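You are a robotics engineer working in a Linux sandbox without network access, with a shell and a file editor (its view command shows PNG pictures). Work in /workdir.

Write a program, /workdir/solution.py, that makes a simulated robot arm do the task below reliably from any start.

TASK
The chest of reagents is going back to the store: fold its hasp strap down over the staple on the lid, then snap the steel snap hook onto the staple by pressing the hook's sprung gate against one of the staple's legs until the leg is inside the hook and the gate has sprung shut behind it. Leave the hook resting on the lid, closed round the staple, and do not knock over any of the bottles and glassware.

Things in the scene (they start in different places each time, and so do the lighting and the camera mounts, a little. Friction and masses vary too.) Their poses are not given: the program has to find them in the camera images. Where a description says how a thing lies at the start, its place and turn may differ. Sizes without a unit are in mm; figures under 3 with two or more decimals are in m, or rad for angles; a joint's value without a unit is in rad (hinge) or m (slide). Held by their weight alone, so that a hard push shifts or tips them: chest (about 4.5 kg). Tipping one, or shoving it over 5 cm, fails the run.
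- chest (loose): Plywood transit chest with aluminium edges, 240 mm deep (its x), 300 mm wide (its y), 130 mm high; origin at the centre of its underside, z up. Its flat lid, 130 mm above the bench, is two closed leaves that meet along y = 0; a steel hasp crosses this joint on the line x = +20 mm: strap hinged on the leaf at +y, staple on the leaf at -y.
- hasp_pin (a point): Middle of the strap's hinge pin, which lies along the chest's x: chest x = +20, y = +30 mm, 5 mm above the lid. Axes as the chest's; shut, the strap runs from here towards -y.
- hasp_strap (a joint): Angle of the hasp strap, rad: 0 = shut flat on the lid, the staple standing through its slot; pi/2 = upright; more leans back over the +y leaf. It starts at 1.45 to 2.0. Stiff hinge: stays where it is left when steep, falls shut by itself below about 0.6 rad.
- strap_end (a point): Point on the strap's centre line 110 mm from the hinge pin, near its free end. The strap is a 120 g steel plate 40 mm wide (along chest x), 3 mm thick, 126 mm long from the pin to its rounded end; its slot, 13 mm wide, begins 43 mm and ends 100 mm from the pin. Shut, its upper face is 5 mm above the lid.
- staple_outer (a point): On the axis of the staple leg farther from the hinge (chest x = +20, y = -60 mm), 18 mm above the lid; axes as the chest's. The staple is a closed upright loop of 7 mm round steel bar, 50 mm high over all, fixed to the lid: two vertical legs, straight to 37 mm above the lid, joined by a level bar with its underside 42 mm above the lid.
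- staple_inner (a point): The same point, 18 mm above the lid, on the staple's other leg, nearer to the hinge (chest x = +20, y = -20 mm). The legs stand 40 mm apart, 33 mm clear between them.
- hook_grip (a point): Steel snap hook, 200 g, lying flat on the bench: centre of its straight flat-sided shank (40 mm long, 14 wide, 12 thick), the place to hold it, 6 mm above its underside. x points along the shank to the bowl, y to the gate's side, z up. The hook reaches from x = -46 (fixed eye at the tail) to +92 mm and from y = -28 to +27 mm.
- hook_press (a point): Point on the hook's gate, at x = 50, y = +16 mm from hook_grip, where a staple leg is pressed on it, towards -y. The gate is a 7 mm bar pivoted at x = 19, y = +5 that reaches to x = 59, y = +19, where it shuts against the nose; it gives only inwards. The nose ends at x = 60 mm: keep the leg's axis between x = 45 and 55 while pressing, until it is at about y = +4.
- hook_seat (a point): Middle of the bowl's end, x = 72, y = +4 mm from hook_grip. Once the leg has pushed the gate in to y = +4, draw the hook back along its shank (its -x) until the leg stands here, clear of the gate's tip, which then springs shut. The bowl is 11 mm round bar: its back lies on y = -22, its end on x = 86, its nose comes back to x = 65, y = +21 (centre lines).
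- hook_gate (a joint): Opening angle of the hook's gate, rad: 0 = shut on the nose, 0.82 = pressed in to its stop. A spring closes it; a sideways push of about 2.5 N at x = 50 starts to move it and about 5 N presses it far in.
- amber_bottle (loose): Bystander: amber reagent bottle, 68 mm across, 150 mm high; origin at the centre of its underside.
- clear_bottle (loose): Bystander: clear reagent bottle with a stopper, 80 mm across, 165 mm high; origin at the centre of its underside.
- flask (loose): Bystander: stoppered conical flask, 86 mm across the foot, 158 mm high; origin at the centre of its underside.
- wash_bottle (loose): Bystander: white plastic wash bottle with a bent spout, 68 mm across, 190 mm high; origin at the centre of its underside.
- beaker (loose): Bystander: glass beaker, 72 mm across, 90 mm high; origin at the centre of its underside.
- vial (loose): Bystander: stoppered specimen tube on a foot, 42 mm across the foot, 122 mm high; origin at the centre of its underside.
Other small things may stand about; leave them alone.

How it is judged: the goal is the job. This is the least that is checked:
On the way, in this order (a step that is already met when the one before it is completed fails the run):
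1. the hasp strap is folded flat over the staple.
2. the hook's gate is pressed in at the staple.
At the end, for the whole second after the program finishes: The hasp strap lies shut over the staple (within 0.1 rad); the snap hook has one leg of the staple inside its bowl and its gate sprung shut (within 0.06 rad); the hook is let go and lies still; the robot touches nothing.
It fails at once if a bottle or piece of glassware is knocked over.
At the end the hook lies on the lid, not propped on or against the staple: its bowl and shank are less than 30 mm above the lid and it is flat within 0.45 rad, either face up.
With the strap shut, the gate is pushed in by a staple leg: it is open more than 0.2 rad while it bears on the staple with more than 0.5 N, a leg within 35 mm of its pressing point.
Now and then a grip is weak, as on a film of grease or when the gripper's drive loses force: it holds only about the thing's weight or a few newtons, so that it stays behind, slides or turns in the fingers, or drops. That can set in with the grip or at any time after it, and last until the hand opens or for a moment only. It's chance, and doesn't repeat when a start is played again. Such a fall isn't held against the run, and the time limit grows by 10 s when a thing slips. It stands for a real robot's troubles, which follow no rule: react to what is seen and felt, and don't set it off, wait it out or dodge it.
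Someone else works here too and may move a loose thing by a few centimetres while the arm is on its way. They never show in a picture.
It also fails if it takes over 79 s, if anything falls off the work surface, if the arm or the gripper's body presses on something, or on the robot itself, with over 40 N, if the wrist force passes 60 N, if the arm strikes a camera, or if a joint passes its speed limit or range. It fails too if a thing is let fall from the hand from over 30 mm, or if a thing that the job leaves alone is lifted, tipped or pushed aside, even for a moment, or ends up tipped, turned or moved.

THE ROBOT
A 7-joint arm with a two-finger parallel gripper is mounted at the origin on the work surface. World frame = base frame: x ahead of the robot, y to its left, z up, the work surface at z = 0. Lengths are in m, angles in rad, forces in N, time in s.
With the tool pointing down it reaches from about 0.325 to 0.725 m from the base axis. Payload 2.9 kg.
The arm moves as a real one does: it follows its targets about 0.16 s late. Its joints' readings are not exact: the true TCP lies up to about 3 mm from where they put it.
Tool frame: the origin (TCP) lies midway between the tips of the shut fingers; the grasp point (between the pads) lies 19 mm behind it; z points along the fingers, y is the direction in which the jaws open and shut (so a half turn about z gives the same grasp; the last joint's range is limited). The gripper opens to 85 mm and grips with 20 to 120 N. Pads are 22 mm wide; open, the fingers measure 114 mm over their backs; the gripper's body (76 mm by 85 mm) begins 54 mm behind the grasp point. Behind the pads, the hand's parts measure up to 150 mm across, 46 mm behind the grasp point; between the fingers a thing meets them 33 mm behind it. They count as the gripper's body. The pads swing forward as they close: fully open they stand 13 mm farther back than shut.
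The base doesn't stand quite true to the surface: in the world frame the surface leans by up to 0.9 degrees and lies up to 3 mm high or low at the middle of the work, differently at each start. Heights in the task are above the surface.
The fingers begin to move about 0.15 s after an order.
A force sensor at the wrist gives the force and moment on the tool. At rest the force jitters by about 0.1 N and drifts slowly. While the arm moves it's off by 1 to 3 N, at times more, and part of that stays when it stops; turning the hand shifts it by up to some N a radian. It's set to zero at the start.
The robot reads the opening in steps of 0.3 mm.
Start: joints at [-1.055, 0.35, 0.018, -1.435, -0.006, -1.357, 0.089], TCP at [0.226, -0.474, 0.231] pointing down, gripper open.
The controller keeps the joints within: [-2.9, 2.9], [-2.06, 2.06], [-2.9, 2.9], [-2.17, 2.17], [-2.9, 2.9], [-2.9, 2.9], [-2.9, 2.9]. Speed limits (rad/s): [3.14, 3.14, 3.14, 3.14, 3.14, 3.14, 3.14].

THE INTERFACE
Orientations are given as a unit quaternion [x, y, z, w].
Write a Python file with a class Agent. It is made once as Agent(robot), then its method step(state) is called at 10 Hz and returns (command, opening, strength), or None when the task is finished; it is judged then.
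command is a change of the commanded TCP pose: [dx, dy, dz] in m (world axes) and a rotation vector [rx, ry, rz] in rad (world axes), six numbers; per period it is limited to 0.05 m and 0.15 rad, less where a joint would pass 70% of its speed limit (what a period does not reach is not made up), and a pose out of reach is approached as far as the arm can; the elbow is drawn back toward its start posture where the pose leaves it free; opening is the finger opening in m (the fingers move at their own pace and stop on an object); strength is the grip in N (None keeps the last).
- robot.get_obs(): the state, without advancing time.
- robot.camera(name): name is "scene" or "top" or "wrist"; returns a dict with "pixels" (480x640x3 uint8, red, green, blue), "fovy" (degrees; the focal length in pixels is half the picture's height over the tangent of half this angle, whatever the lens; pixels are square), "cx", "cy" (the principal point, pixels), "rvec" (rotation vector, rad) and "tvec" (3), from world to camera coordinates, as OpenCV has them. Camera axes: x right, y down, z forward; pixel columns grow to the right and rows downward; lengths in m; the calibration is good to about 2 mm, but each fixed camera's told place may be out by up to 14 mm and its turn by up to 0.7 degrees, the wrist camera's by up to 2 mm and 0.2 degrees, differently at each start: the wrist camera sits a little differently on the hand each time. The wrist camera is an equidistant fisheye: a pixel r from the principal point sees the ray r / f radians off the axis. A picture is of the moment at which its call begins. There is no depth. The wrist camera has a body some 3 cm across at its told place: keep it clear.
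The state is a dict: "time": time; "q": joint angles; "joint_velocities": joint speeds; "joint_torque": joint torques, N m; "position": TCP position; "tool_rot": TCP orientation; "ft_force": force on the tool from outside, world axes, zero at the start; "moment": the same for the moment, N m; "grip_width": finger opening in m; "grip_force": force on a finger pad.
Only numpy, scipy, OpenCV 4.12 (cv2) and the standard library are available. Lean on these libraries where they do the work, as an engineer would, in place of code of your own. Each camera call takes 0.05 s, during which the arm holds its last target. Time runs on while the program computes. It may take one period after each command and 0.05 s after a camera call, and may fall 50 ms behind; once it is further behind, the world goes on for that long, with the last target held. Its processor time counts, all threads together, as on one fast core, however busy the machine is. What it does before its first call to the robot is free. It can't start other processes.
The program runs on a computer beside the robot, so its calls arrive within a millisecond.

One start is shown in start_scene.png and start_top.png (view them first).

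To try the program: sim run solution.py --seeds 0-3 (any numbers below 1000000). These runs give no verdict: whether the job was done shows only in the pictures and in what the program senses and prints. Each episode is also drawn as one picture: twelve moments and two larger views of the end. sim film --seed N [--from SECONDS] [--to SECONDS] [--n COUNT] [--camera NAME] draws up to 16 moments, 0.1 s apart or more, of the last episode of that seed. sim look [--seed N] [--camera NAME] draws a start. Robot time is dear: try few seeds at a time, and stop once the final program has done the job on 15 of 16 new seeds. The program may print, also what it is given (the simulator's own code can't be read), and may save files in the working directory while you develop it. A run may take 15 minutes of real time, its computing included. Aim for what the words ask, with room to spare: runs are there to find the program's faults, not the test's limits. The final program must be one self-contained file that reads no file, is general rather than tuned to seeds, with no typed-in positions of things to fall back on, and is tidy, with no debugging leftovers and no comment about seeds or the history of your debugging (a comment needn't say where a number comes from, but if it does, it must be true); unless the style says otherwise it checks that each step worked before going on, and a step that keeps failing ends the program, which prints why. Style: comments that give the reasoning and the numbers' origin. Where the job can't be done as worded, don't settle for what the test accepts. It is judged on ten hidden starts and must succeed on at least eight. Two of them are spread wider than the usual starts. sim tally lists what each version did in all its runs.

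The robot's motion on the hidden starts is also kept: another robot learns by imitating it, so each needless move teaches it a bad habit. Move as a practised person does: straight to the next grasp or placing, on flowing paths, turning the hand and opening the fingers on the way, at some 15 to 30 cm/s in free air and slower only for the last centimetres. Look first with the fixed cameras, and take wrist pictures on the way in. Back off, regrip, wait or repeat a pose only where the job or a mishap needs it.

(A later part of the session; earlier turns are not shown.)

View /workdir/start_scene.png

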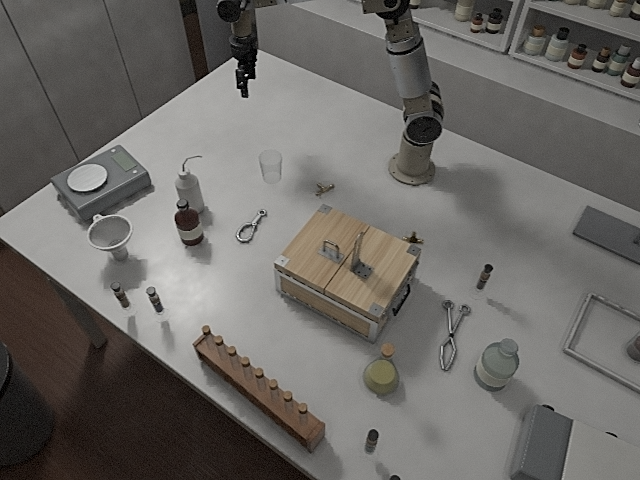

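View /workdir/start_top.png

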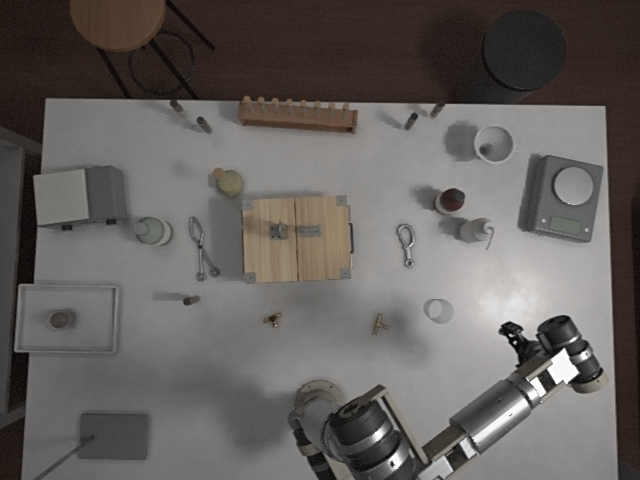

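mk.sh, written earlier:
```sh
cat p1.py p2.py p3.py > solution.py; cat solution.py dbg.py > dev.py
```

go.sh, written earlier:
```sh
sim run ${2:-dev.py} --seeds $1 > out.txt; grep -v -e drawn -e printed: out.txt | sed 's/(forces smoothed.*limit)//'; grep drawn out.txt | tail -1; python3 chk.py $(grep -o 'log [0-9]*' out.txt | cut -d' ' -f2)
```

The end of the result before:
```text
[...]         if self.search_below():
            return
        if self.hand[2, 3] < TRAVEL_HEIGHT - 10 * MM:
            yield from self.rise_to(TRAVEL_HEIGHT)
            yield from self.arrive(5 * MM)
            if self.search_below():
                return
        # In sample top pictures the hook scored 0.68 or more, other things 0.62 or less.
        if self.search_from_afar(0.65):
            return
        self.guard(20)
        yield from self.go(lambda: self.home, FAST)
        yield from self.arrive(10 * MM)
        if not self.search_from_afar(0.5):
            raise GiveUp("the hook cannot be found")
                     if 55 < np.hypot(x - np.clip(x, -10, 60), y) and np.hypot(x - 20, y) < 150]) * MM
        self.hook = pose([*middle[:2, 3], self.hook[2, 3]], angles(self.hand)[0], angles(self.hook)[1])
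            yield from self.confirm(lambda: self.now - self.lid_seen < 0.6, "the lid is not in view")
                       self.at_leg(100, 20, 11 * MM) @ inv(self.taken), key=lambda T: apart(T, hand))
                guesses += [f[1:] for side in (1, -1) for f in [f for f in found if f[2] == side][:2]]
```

```bash
cd /workdir && cat p1.py p2.py
```

```bash
cd /workdir && sed -n 1,420p p3.py
```

```bash
cd /workdir && sed -n '421,$p' p3.py; cat go.sh mk.sh
```

```text
"""Fold a chest's hasp over its staple and snap a hook onto the staple.

The top camera gives the rough places of chest and hook; wrist pictures taken on
the way refine them while the arm moves. The shut fingertips push the strap over,
then the hook is picked up by its shank, carried level to the staple, pressed
sideways against a leg, drawn back and laid down. Hook and staple are measured in
the same wrist pictures, so the errors of the arm and of the camera mount cancel.

Units are m, rad, N and s unless marked MM. Poses are 4x4 matrices. The "hand" frame
is the tool frame turned half round its x axis: z is up, x is the camera's side.
"""
from collections import deque, namedtuple
from copy import copy
from itertools import product

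import cv2
import numpy as np
from scipy.spatial.transform import Rotation

cv2.setNumThreads(1)  # the time of all threads counts, so more of them gain nothing
inv, norm = np.linalg.inv, np.linalg.norm
MM = 1e-3

# Sizes from the task description.
LID_HEIGHT = 130 * MM
LID_HALF = np.array([120, 150]) * MM
# The lid frame is the chest's frame raised to the top of the lid.
PIN = np.array([20, 30, 5]) * MM
STRAP_LENGTH = 126 * MM
STAPLE_TOP = 50 * MM
# The leg to use, by the side the hook's gate is on (+1 face up, -1 turned over):
# with the hook along the chest's x, its nose then passes between the legs.
LEG = {1: np.array([20, -60, 18]) * MM, -1: np.array([20, -20, 18]) * MM}
GATE = np.array([(19, 5), (59, 19)]) * MM
HOOK_REST = 6 * MM  # hook_grip above whatever the hook lies on
HOOK_REACH = 92 * MM
START_TCP = np.array([0.226, -0.474, 0.231])

# The bowl's centre line: back, end and nose as described; the corners between them
# and the eye were measured in wrist pictures.
BOWL = np.array([(16, -3), (28, -18), (38, -22), (62, -22), (76, -17), (85.5, -5),
                 (85.5, 7), (77.5, 17), (65, 21)]) * MM
EYE = np.array([-33, 0]) * MM


# ---------------------------------------------------------------- geometry

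def pose(xyz=(0, 0, 0), yaw=0.0, pitch=0.0, roll=0.0):
    """Pose from a place and Euler angles; a positive pitch dips the x axis."""
    T = np.eye(4)
    T[:3, :3] = Rotation.from_euler("ZYX", [yaw, pitch, roll]).as_matrix()
    T[:3, 3] = xyz
    return T


def nudge(step):
    """Pose from a shift and a rotation vector."""
    T = np.eye(4)
    T[:3, :3] = Rotation.from_rotvec(step[3:]).as_matrix()
    T[:3, 3] = step[:3]
    return T


def angles(T):
    """Yaw, pitch and roll of a pose."""
    return Rotation.from_matrix(T[:3, :3]).as_euler("ZYX")


def apply(T, points):
    return np.asarray(points) @ T[:3, :3].T + T[:3, 3]


def wrap(angle):
    return (angle + np.pi) % (2 * np.pi) - np.pi


def level(T):
    return pose(T[:3, 3], angles(T)[0])


def apart(A, B):
    """Horizontal distance between two poses."""
    return norm((A - B)[:2, 3])


def at_height(T, z):
    T = T.copy()
    T[2, 3] = z
    return T


# ---------------------------------------------------------------- outline models
# An outline has one row per edge point: place (3), direction along the edge (3) and
# the radius of the round bar whose axis this is (0 for a sharp edge). Seen from
# above, the wood, or whatever surrounds the hook, is on the left of the direction.

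def edge(a, b, z=0.0, radius=0.0, spacing=4 * MM):
    a, b = np.array([*a, z]), np.array([*b, z])
    n = max(1, round(norm(b - a) / spacing))
    places = a + np.outer((np.arange(n) + 0.5) / n, b - a)
    return np.c_[places, np.tile((b - a) / norm(b - a), (n, 1)), np.full(n, radius)]


def chain(corners, **kwargs):
    return np.vstack([edge(a, b, **kwargs) for a, b in zip(corners, corners[1:])])


def bar(corners, radius):
    """Both sides of a round bar."""
    return np.vstack([chain(corners, radius=radius), chain(corners[::-1], radius=radius)])


def arc(centre, radius, start, stop, n):
    a = np.linspace(start, stop, n + 1)
    return centre + radius * np.c_[np.cos(a), np.sin(a)]


def mirrored(outline):
    """The outline of a thing turned over, with the surroundings still on the left."""
    return outline * [1, -1, 1, -1, 1, 1, 1]


# The lid's bare wood between its corner caps, and the shut hasp with its hinge plate
# (to y = 74 mm). Caps and plate were measured in wrist pictures.
WOOD = np.array([(118, -118.5), (118, 118.5), (88.5, 118.5), (88.5, 150), (-88.5, 150),
                 (-88.5, 118.5)]) * MM
WOOD = np.vstack([WOOD, -WOOD, WOOD[:1]])
HASP = np.vstack([np.array([(40, 74), (0, 74)]) * MM,
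                  arc(np.array([20, -76]) * MM, 20 * MM, np.pi, 2 * np.pi, 10),
                  np.array([(40, 74)]) * MM])
LID_OUTLINE = chain(WOOD, spacing=8 * MM)
SHUT_LID_OUTLINE = np.vstack([LID_OUTLINE, chain(HASP[::-1], z=4 * MM, spacing=5 * MM)])
# The strap's sides and end about its pin; the first 30 mm move too little to tell.
STRAP_OUTLINE = chain(np.vstack([(0, 0), HASP[2:-1], (40 * MM, 0)]) - PIN[:2], spacing=7 * MM)

# The gate's ends are left out: they merge with the nose and with the boss round its
# pivot. Boss and shank are flat on top, so their upper edges are what shows.
GATE_OUTLINE = bar(GATE[0] + np.outer([0.25, 0.9], GATE[1] - GATE[0]), 3.2 * MM)
BODY_OUTLINE = np.vstack([
    bar(np.vstack([BOWL[:2].mean(0), BOWL[1:]]), 5.3 * MM),
    bar(arc(EYE, 9 * MM, 2 * np.pi - 0.8, 0.8, 10), 3.7 * MM),
    edge((-18 * MM, 7 * MM), (10 * MM, 7 * MM), z=4 * MM),
    edge((14 * MM, -7 * MM), (-18 * MM, -7 * MM), z=4 * MM),
    chain(arc(GATE[0], 6 * MM, 2 * np.pi, 0, 12), z=6 * MM)])
HOOK_OUTLINE = np.vstack([BODY_OUTLINE, GATE_OUTLINE])


def sided(outline, side):
    return outline if side > 0 else mirrored(outline)


# ---------------------------------------------------------------- pictures

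class Picture:
    """A camera picture with its calibration and its "warmth".

    Warmth is the log ratio of red and green to blue. It ignores shadows and
    highlights; in sample pictures the steel is about 0.03 below the bench and the
    wood about 0.2 above it.
    """

    def __init__(self, robot, name):
        state = robot.get_obs()
        shot = robot.camera(name)
        self.hand = hand_pose(state)
        self.fisheye = name == "wrist"
        self.focal = 240 / np.tan(np.radians(shot["fovy"]) / 2)
        self.centre = np.array([shot["cx"], shot["cy"]])
        self.from_world = np.eye(4)
        self.from_world[:3, :3] = Rotation.from_rotvec(np.ravel(shot["rvec"])).as_matrix()
        self.from_world[:3, 3] = np.ravel(shot["tvec"])
        self.eye = inv(self.from_world)[:3, 3]
        # The offset keeps the noise of dark pixels from blowing up in the log.
        log = cv2.log(cv2.GaussianBlur(np.float32(shot["pixels"]), (0, 0), 0.8) + 8)
        self.light = cv2.log(np.float32(shot["pixels"][..., 1]) + 8)
        self.warmth = (log[..., 0] + log[..., 1]) / 2 - log[..., 2]
        self.tint = log[..., 0] - log[..., 1]
        self.visible = np.ones((480, 640), np.float32)
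        if self.fisheye:
            # The fingers' silhouette, read off wrist pictures; it widens as they open.
            w = 1400 * state["grip_width"]
            fingers = [(335 - w, 283), (425 + w, 283), (440 + w, 325), (510 + w, 330),
                       (660 + w, 385), (660, 480), (125 - w, 480), (130 - w, 415),
                       (290 - 1.4 * w, 328), (335 - w, 325)]
            cv2.fillPoly(self.visible, [np.int32(fingers)], 0)

    def project(self, points):
        p = apply(self.from_world, points)
        if self.fisheye:
            r = np.hypot(p[..., 0], p[..., 1]) + 1e-9
            scale = np.arctan2(r, p[..., 2]) / r
        else:
            scale = 1 / p[..., 2]
        return self.centre + self.focal * p[..., :2] * scale[..., None]

    @staticmethod
    def sample(image, pixels):
        grid = np.float32(pixels).reshape(len(pixels), -1, 2)
        return cv2.remap(image, grid, None, cv2.INTER_LINEAR).reshape(pixels.shape[:-1])

    def without(self, points):
        """The same picture with the convex hull of these world points counted as hidden."""
        other = copy(self)
        hull = cv2.convexHull(np.int32(self.project(points)))
        other.visible = cv2.fillConvexPoly(self.visible.copy(), hull, 0)
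        return other

    def plan_view(self, centre, half, cell):
        """World places and pixels of a level grid (rows x, columns y)."""
        x, y = (np.arange(-h, h, cell) for h in np.broadcast_to(half, 2))
        places = centre + np.stack(np.meshgrid(x, y, [0], indexing="ij"), -1)[:, :, 0]
        return places, self.project(places)

    def silhouette(self, outline, T):
        """World points, pixels and picture normals (to the left) of an outline."""
        points, along = apply(T, outline[:, :3]), outline[:, 3:6] @ T[:3, :3].T
        out = np.cross(self.eye - points, along)
        points = points + outline[:, 6:] * out / norm(out, axis=1, keepdims=True)
        return (points, *self.edge_pixels(points, along))

    def edge_pixels(self, points, along):
        pixels = self.project(points)
        d = self.project(points + MM * along) - pixels
        return pixels, d[..., ::-1] * [1, -1] / (norm(d, axis=-1, keepdims=True) + 1e-9)

    def edge_motion(self, T, points, pixels, normals):
        """Pixels that each point moves across its edge per unit of T's six freedoms."""
        axes = T[:3, :3].T
        motions = [*axes, *(np.cross(a, points - T[:3, 3]) for a in axes)]
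        return np.stack([((self.project(points + 1e-4 * m) - pixels) * normals).sum(1) / 1e-4
                         for m in motions], 1)

    def edge_evidence(self, pixels, normals):
        """From -1 to 1: does an edge of either sign run through here, this way round?

        Texture and crossing edges score nothing on average, nor do hidden points.
        """
        def contrast(d):
            light, warmth = (self.sample(image, pixels + d) - self.sample(image, pixels - d)
                             for image in (self.light, self.warmth))
            return np.hypot(light, 3 * warmth)  # steps in warmth are the fainter ones
        across, along = contrast(1.5 * normals), contrast(1.5 * normals[..., ::-1] * [1, -1])
        return (across - along) / (across + along + 0.04) * self.sample(self.visible, pixels)


def hand_pose(state):
    T = pose(state["position"])
    T[:3, :3] = Rotation.from_quat(state["tool_rot"]).as_matrix() * [1, -1, -1]
    return T


# ---------------------------------------------------------------- finding things

Fit = namedtuple("Fit", "pose support seen")  # seen: number of outline points in view


def fit_lid(picture, outline, guess):
    """Refine the lid's pose so that its outline lies on the steps in warmth round the wood.

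    The support is the share of the points in view that end up on such a step.
    """
    # How far the guess may be off: x, y, z, then turns about them.
    slack = np.array([0.02, 0.02, 0.003, 0.012, 0.012, 0.1])
    T, moved = level(guess), np.zeros(6)
    for span in (12, 5):  # pixels searched across each edge
        points, pixels, normals = picture.silhouette(outline, T)
        offsets = np.arange(-span - 2, span + 2.1, 0.5)
        lines = pixels[:, None] + offsets[:, None] * normals[:, None]
        visible = picture.sample(picture.visible, lines) > 0.99
        seen = visible[:, np.abs(offsets) <= 4].all(1)
        if seen.sum() < 4:
            return Fit(guess, 0.0, 0)
        points, pixels, normals, visible = points[seen], pixels[seen], normals[seen], visible[seen]

        # Candidate edges: peaks of the rise over 3 pixels. Weak ones beside a strong
        # one are wood grain.
        warmth = picture.sample(picture.warmth, lines[seen])
        rise = (warmth[:, 6:] - warmth[:, :-6]) * (visible[:, 6:] & visible[:, :-6])
        mid, offsets = rise[:, 1:-1], offsets[4:-4]
        peaks = ((mid >= rise[:, 2:]) & (mid > rise[:, :-2])
                 & (mid > np.maximum(0.04, 0.4 * mid.max(1, keepdims=True))))
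        candidates = np.where(peaks, offsets, 1e3)

        J = picture.edge_motion(T, points, pixels, normals)
        # Reweighted least squares on each point's nearest candidate, narrowing down.
        # Neighbouring points err together, so each counts as good to 2 pixels only.
        prior, step = (2 / slack) ** 2, np.zeros(6)
        for width in np.geomspace(span, 1.5, 7):
            predicted = J @ step
            nearest = np.abs(candidates - predicted[:, None]).argmin(1)
            found = candidates[np.arange(len(J)), nearest]
            weight = np.exp(-0.5 * ((found - predicted) / width) ** 2)
            step = np.linalg.solve(J.T * weight @ J + np.diag(prior),
                                   J.T * weight @ found - prior * moved)
        T, moved = T @ nudge(step), moved + step
    return Fit(T, np.mean(np.abs(found - J @ step) < 2), len(J))


TRIALS = np.random.default_rng(0).normal(size=(7, 400, 6))  # rounds, poses, freedoms
RIM_STEP = 0.4 * MM
RIM_TAPS = np.array([-10, -7, -4, -2, 0, 2, 5])  # in steps, outwards from the rim
# How the three slopes of rim_slopes() speak for a rim: a sharp edge with a change of
# colour, brighter towards the crest inside and calm outside. The weights were fitted
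# by logistic regression to wrist pictures of the hook lying and held.
RIM_WEIGHTS = np.array([[-0.3, -0.2, -1.0, -1.4, 0.2, 0.2, 0.7],
                        [0.9, 1.2, 0.1, -0.5, 2.9, 0.5, -2.4],
                        [-0.6, 1.0, 0.5, 1.0, 2.3, 2.4, -1.1]])


def rim_slopes(picture, points, pixels, normals, reach):
    """Squashed slopes of brightness (signed, then its size) and of colour across edges."""
    scale = picture.focal / norm(points - picture.eye, axis=1)[:, None, None]
    n = reach + 12
    lines = pixels[:, None] + scale * RIM_STEP * np.arange(-n, n + 1)[:, None] * normals[:, None]
    along = scale * MM * (normals[:, ::-1] * [1, -1])[:, None]
    slopes = []
    for image in (picture.light, picture.warmth, picture.tint):
        profile = sum(picture.sample(image, lines + k * along) for k in (-1, 0, 1)) / 3
        slopes.append(profile[:, 3:-1] - profile[:, 1:-3])
    light, colour = slopes[0] / (np.abs(slopes[0]) + 0.05), np.hypot(*slopes[1:])
    return np.stack([light, np.abs(light), colour / (colour + 0.01)]), scale.ravel()


def fit_hook(picture, outline, guess, slack):
    """Refine the hook's pose so that its outline lies on what looks like a bar's rim.

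    The steel's tint varies and may be the bench's own, and its shadows have sharper
    edges than it has, so no single kind of edge will do. slack is how far the guess
    may be off: x, y, z, then turns about them. The support is the mean rim score above
    that of the neighbourhood: in sample pictures 2.4 to 4.8 on the hook (down to 1.8
    when blurred by motion), about 1 beside it.
    """
    T, moved, slack = guess, np.zeros(6), np.asarray(slack, float)
    reach = 25
    for spread in (slack, slack / 3):
        points, pixels, normals = picture.silhouette(outline, T)
        seen = picture.sample(picture.visible, pixels) > 0.99
< truncated lines 338-382 >
    plates = np.array([(2, 70), (2, -72), (38, -72), (38, 70)]) * MM  # of hinge and staple
    best = []
    for yaw in yaws:
        template = np.zeros((2 * n + 1, 2 * n + 1), np.float32)
        outline = [template_pixels(WOOD, yaw, cell, n)]
        cv2.polylines(template, outline, True, -1, 7, shift=4)
        cv2.fillPoly(template, outline, 1, shift=4)
        cv2.fillPoly(template, [template_pixels(plates, yaw, cell, n)], -0.5, shift=4)
        _, score, _, (j, i) = cv2.minMaxLoc(cv2.matchTemplate(wood, template, cv2.TM_CCORR))
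        best.append((score, places[i + n, j + n], yaw))
    return pose(*max(best, key=lambda b: b[0])[1:])


def disc(size):
    return cv2.getStructuringElement(cv2.MORPH_ELLIPSE, (size, size))


HOOK_CELL, HOOK_CELLS = 3 * MM, 30  # the templates' grain (a top camera pixel) and half size
HOOK_MIDDLE = np.array([23, 0]) * MM  # of its length
HOOK_YAWS = np.linspace(-np.pi, np.pi, 60, endpoint=False)


def hook_template(yaw, side):
    """The hook's plan with zero mean and unit norm over an area round it, and that area."""
    size = 2 * HOOK_CELLS + 1
    drawing = np.zeros((3 * size, 3 * size), np.uint8)  # drawn at 1 mm, then shrunk
    for line, thickness in ((BOWL, 12), (GATE, 8), (np.array([(-15, 0), (16, 0)]) * MM, 15),
                            (arc(EYE, 9 * MM, 0, 2 * np.pi, 8), 8)):
        pixels = template_pixels(line * [1, side] - HOOK_MIDDLE, yaw, MM, 3 * size // 2)
        cv2.polylines(drawing, [pixels], False, 255, thickness, shift=4)
    body = np.float32(cv2.resize(drawing, (size, size), interpolation=cv2.INTER_AREA))
    area = cv2.dilate(body, disc(15)) > 0
    template = (body - body[area].mean()) * area
    return template / norm(template), area


# Made on import, before the clock runs.
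HOOK_TEMPLATES = {(yaw, side): hook_template(yaw, side) for yaw in HOOK_YAWS for side in (1, -1)}


def match_hook(picture, centre, half, yaws, sides):
    """Rough places of a hook lying at centre's height: (correlation, pose, side), best first."""
    n = HOOK_CELLS
    places, pixels = picture.plan_view(centre, np.add(half, n * HOOK_CELL), HOOK_CELL)
    light, warmth = picture.sample(picture.light, pixels), picture.sample(picture.warmth, pixels)
    # Steel bars are narrow and darker, glinting or cooler than what they lie on.
    # Squashing makes a faint bar count nearly as much as a bold one.
    bars = (cv2.morphologyEx(light, cv2.MORPH_CLOSE, disc(7))
            - cv2.morphologyEx(light, cv2.MORPH_OPEN, disc(5))
            + 5 * cv2.morphologyEx(warmth, cv2.MORPH_BLACKHAT, disc(9)))
    bars = bars / (bars + 0.4) * (picture.sample(picture.visible, pixels) > 0.99)
    found = []
    for yaw, side in product(yaws, sides):
        template, area = HOOK_TEMPLATES[yaw, side]
        _, score, _, (j, i) = cv2.minMaxLoc(cv2.matchTemplate(bars, template, cv2.TM_CCORR))
        patch = bars[i:i + 2 * n + 1, j:j + 2 * n + 1][area]
        found.append((score / (norm(patch - patch.mean()) + 0.3), places[i + n, j + n], yaw, side))
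    found.sort(key=lambda f: -f[0])
    return [(score, pose(place, yaw) @ pose([*-HOOK_MIDDLE, 0]), side)
            for score, place, yaw, side in found]


STRAP_ANGLES = np.arange(0, 2.5, 0.015)


def strap_evidence(picture, lid):
    """How well the picture shows the strap's outline at each of STRAP_ANGLES."""
    turns = lid[:3, :3] @ Rotation.from_euler("x", -STRAP_ANGLES[:, None]).as_matrix()
    turns = turns.transpose(0, 2, 1)
    points = STRAP_OUTLINE[:, :3] @ turns + apply(lid, PIN)
    pixels, normals = picture.edge_pixels(points, STRAP_OUTLINE[:, 3:6] @ turns)
    return picture.edge_evidence(pixels, normals).mean(1)


# Radius at the foot, radius at the top and height of the straight part of the vessels:
# amber bottle, wash bottle or beaker; clear bottle; flask; vial. Foot radii are from
# the description (not the vial's, which is its tube's); the rest is from pictures.
VESSELS = np.array([(35, 35, 88), (40, 40, 98), (42, 16, 100), (11, 11, 100)]) * MM


def vessel_evidence(picture, feet):
    """For each kind of vessel and each place: do its flanks and its foot's near arc show?"""
    towards = (picture.eye - feet) * [1, 1, 0]
    distance = norm(towards, axis=1, keepdims=True)
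    bearing = np.arctan2(towards[:, 1:2], towards[:, :1])
    evidence = []
    for foot, top, height in VESSELS:
        # A flank is where the line of sight grazes the cone or cylinder.
        at_eye = foot + (top - foot) * (picture.eye[2] - feet[:, 2:]) / height
        graze = np.arccos(np.clip(at_eye / distance, -0.95, 0.95))
        up = np.r_[np.zeros(8), np.tile(np.linspace(0.15, 0.95, 4), 2)]
        a = bearing + graze * np.r_[np.linspace(-0.9, 0.9, 8), np.repeat([-1, 1], 4)]
        radial = np.stack([np.cos(a), np.sin(a), np.zeros_like(a)], -1)
        flank = (top - foot) * radial + [0, 0, height]
        points = feet[:, None] + foot * radial + up[:, None] * flank
        along = np.where(up[:, None] > 0, flank / height, radial[..., [1, 0, 2]] * [-1, 1, 0])
        seen = picture.edge_evidence(*picture.edge_pixels(points, along))
        # A shadow's edge may look like one of the three parts, but not like all.
        parts = np.stack([part.mean(1) for part in np.split(seen, [8, 12], axis=1)])
        evidence.append((parts.mean(0) + parts.min(0)) / 2 * (distance[:, 0] > 1.2 * top))
    return np.array(evidence)


# ---------------------------------------------------------------- room for the hand

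def grasp_pose(aside, twist, lean):
    """The hand in the hook's frame.

    It is 3 mm behind the shank's middle, so that the pads miss the gate's boss, and
    its tips are 4.5 mm above the bench, more if a lean lowers their corners.
    """
    return pose([-3 * MM, aside, (8 * abs(lean) - 1.5) * MM], twist, lean)


def hand_corners(opening):
    """The hand's outermost points: fingertips, finger joints, knuckles, body and camera.

    The knuckles span 150 mm fully open and, as measured, 136 mm at 30 mm opening.
    """
    half = opening / MM / 2
    quarter = [(11, half + 8, 0), (19, half + 25, 45), (11, 64 + 0.26 * half, 70),
               (11, 64 + 0.26 * half, 95), (38, 10, 80), (28, 38, 80), (38, 10, 130), (28, 38, 130)]
    corners = [(x * i, y * j, z) for (x, y, z), i, j in product(quarter, (1, -1), (1, -1))]
    return np.array(corners + [(85, 8, 125), (85, 38, 125), (55, 38, 125)]) * MM


Grasp = namedtuple("Grasp", "pose opening corners effort")


def grasp_choices(side):
    """Ways to take the shank, the plain one first.

    The hand may stand aside or twisted, since the closing fingers slide the hook into
    line; and it may lean about the jaws' axis, which leaves the pads square to it.
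    """
    choices = []
    for aside, twist, lean in product(np.arange(-20, 21, 5) * MM, np.linspace(-0.3, 0.3, 7),
                                      np.linspace(-0.25, 0.25, 5)):
        T, outline = grasp_pose(aside, twist, lean), sided(HOOK_OUTLINE, side)
        x, y, _ = apply(inv(T), outline[:, :3]).T
        needed = (np.abs(y) + outline[:, 6])[np.abs(x) < 13 * MM].max()
        if needed < 28 * MM:  # opened wider, the pads swing up too far to catch the shank
            opening = 2 * (needed + 7 * MM)
            effort = 0.5 * abs(aside) / MM + 40 * abs(twist) + 20 * abs(lean)
            choices.append(Grasp(T, opening, apply(T, hand_corners(opening)), effort))
    return sorted(choices, key=lambda choice: choice.effort)


GRASPS = {side: grasp_choices(side) for side in (1, -1)}
STAPLE_LINE = np.linspace(LEG[1], LEG[-1], 5)[:, :2]


def clearance(points, lid, vessels):
    """Horizontal distance of world points from chest, staple and (kind, foot) vessels."""
    local = apply(inv(lid), points)
    # The chest's handles stand about 18 mm out from its ends.
    outside = np.abs(local[..., :2]) - LID_HALF - [4 * MM, 18 * MM]
    chest = norm(np.maximum(outside, 0), axis=-1) + np.minimum(outside.max(-1), 0)
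    staple = norm(local[..., None, :2] - STAPLE_LINE, axis=-1).min(-1) - 4 * MM
    gaps = [np.select([local[..., 2] < -3 * MM, local[..., 2] < STAPLE_TOP], [chest, staple], 1)]
    for kind, foot in vessels:
        bottom, top, height = VESSELS[kind]
        radius = np.interp(points[..., 2] - foot[2], [0, height], [bottom, top])
        gaps.append(norm((points - foot)[..., :2], axis=-1) - radius)
    return np.min(gaps, 0)


def choose_grasp(hook, side, lid, vessels):
    """The plainest grasp that leaves 14 mm all round, or comes nearest, and its room.

    14 mm covers the error in a vessel's place and the arm's sway, about 5 mm each.
    """
    choices = GRASPS[side]
    room = clearance(apply(hook, [c.corners for c in choices]), lid, vessels).min(1)
    if hook[2, 3] < LID_HEIGHT / 2:
        # On the bench the hook itself must not be swept against anything.
        bowl = np.c_[BOWL * [1, side], np.zeros(len(BOWL))]
        swept = apply(hook, [apply(c.pose, bowl) * [1, 1, 0] for c in choices])
        room = np.minimum(room, clearance(swept, lid, vessels).min(1))
    best = np.argmin(3 * np.maximum(14 - room / MM, 0) + [c.effort for c in choices])
    return choices[best], room[best]


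def choose_drag(hook, lid, vessels):
    """Start and end pose for shut fingertips that pull the hook clear by its bowl, and the room.

    The tips (22 by 16 mm) fit into the bowl (32 mm across at x = 62 mm) any way round,
    so the hand can turn its narrow side to whatever is in the way and lean away from it.
    """
    tips = apply(hook, [62 * MM, 0, -1.5 * MM])
    yaws = np.arctan2(tips[1], tips[0]) + np.linspace(-2.4, 2.4, 25)
    starts = [pose(tips, yaw, lean) for yaw, lean in product(yaws, (0, -0.3, 0.3))]
    pulls = np.c_[arc(0, 70 * MM, 0, 2 * np.pi, 16)[1:], np.zeros(16)]
    corners = np.array([apply(T, hand_corners(0)) for T in starts])[:, None]
    bowl = apply(hook, np.c_[arc([60 * MM, 0], 30 * MM, 0, 2 * np.pi, 8), np.zeros(9)])

    def room(share):
        """Room for the hand, and for the bowl, this far along each pull from each start."""
        return [clearance(points + share * pulls[:, None], lid, vessels).min(-1)
                for points in (corners, bowl)]
    least = np.minimum(room(0)[0], np.minimum(*room(0.5)))
    turns = np.array([[abs(angles(inv(hook) @ T)[0]) + 2 * abs(angles(T)[1])] for T in starts])
    merit = 5 * np.minimum(least, 14 * MM) + np.minimum(*room(1)) + room(1)[1] - 15 * MM * turns
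    i, j = np.unravel_index(merit.argmax(), merit.shape)
    return starts[i], pose(pulls[j]) @ starts[i], least[i, j]


class VesselMap:
    """The bottles and glassware round the hook, gathered from pictures on the way in."""
    GRID = np.array([(x, y, 0) for x in range(-110, 151, 5) for y in range(-140, 141, 5)
                     if 55 < np.hypot(x - np.clip(x, -10, 60), y) and np.hypot(x - 20, y) < 150]) * MM

    # The hook with its shadow, 15 mm all round: their edges would pass for a vessel's foot.
    HOOK_AREA = np.array([(x, i * y, 0) for x, y in ((-61, 25), (30, 43), (90, 43), (107, 20))
                          for i in (1, -1)]) * MM

    def __init__(self, hook, known=()):
        self.centre, self.feet = hook, apply(level(hook), self.GRID)
        self.known, self.found = list(known), list(known)
        self.views, self.last_eye = [], np.zeros(3)

    def add(self, picture, hook):
        if norm(picture.eye - self.last_eye) < 15 * MM:
            return  # a chance alignment would only be counted twice
        self.last_eye = picture.eye
        self.feet[:, 2] = hook[2, 3] - HOOK_REST
        self.views.append(vessel_evidence(picture.without(apply(hook, self.HOOK_AREA)), self.feet))
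        # The three best views count: a vessel may be hidden or blurred in the others.
        # In sample runs vessels reached 0.2 to 0.6 and clutter about 0.2 at most.
        evidence = np.sort(self.views, 0)[-3:].sum(0) / 3
        self.found = list(self.known)
        while evidence.max() > 0.2:
            near = norm(self.feet - self.feet[evidence.max(0).argmax()], axis=1) < 70 * MM
            # A wider vessel farther off looks much the same: allow for each likely reading.
            for kind, scores in enumerate(evidence * near):
                if scores.max() > 0.8 * evidence.max():
                    self.found.append((kind, self.feet[scores.argmax()].copy()))
            evidence[:, near] = 0


# ---------------------------------------------------------------- motion

class Mishap(Exception):
    """A step did not work; it may be tried again."""


class Blocked(Mishap):
    """The hand has met something."""


class Slipped(Mishap):
    """The hook is no longer held as it was taken."""


class GiveUp(Exception):
    """The job cannot go on."""


FAST, BRISK, GENTLE, CREEP = 0.28, 0.18, 0.07, 0.035  # m/s
TURN_RATE = 1.0  # rad/s, inside the limit of 0.15 rad a period
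TICK = 0.01


def within_reach(T, sign=1):
    """Lean the hand outwards about its tip where, upright, the arm would be stretched.

    The start posture fits two links of 0.4 m with the wrist 0.06 m more above the
    shoulder than the TCP is above the bench; 0.76 m leaves the elbow bent. The wrist
    is taken to be 0.28 m behind the TCP. A sign of -1 takes the lean out again.
    """
    x, y, z = T[:3, 3]
    r = np.hypot(x, y)
    lean = sign * np.clip((r - np.sqrt(0.76 ** 2 - (z + 0.06) ** 2)) / 0.28, 0, 0.5)
    T = T.copy()
    T[:3, :3] = Rotation.from_rotvec(np.array([y, -x, 0]) / r * lean).as_matrix() @ T[:3, :3]
    return T


class Path:
    """A lead point runs straight from goal to goal; the command is its running mean.

    The mean over 0.4 s rounds the corners and ramps the speed, so moves flow into
    one another and a goal may shift while the hand is on its way.
    """
    WEIGHTS = np.hanning(42)[1:-1] / np.hanning(42).sum()

    def __init__(self, T):
        start = self.coordinates(within_reach(T, -1))
        self.trail = deque([start] * len(self.WEIGHTS), len(self.WEIGHTS))

    @staticmethod
    def coordinates(T):
        # The last joint is near zero when the hand's x points away from the base, so
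        # yaw is counted from there and never goes round through that joint's limit.
        yaw, pitch, roll = angles(T)
        outwards = np.arctan2(T[1, 3], T[0, 3])
        yaw = outwards + np.clip(wrap(yaw - outwards), -2.75, 2.75)
        return np.array([*T[:3, 3], yaw, pitch, roll])

    def advance(self, goal, speed):
        """Move the lead point for one tick; True once it is at the goal."""
        gap = self.coordinates(goal) - self.trail[-1]
        time = max(norm(gap[:3]) / speed, norm(gap[3:]) / TURN_RATE, TICK)
        self.trail.append(self.trail[-1] + gap * TICK / time)
        return time <= TICK

    def rest(self):
        self.trail.append(self.trail[-1])

    def lead(self):
        return pose(self.trail[-1][:3], *self.trail[-1][3:])

    def target(self):
        mean = self.WEIGHTS @ np.array(self.trail)
        return within_reach(pose(mean[:3], *mean[3:]))
```

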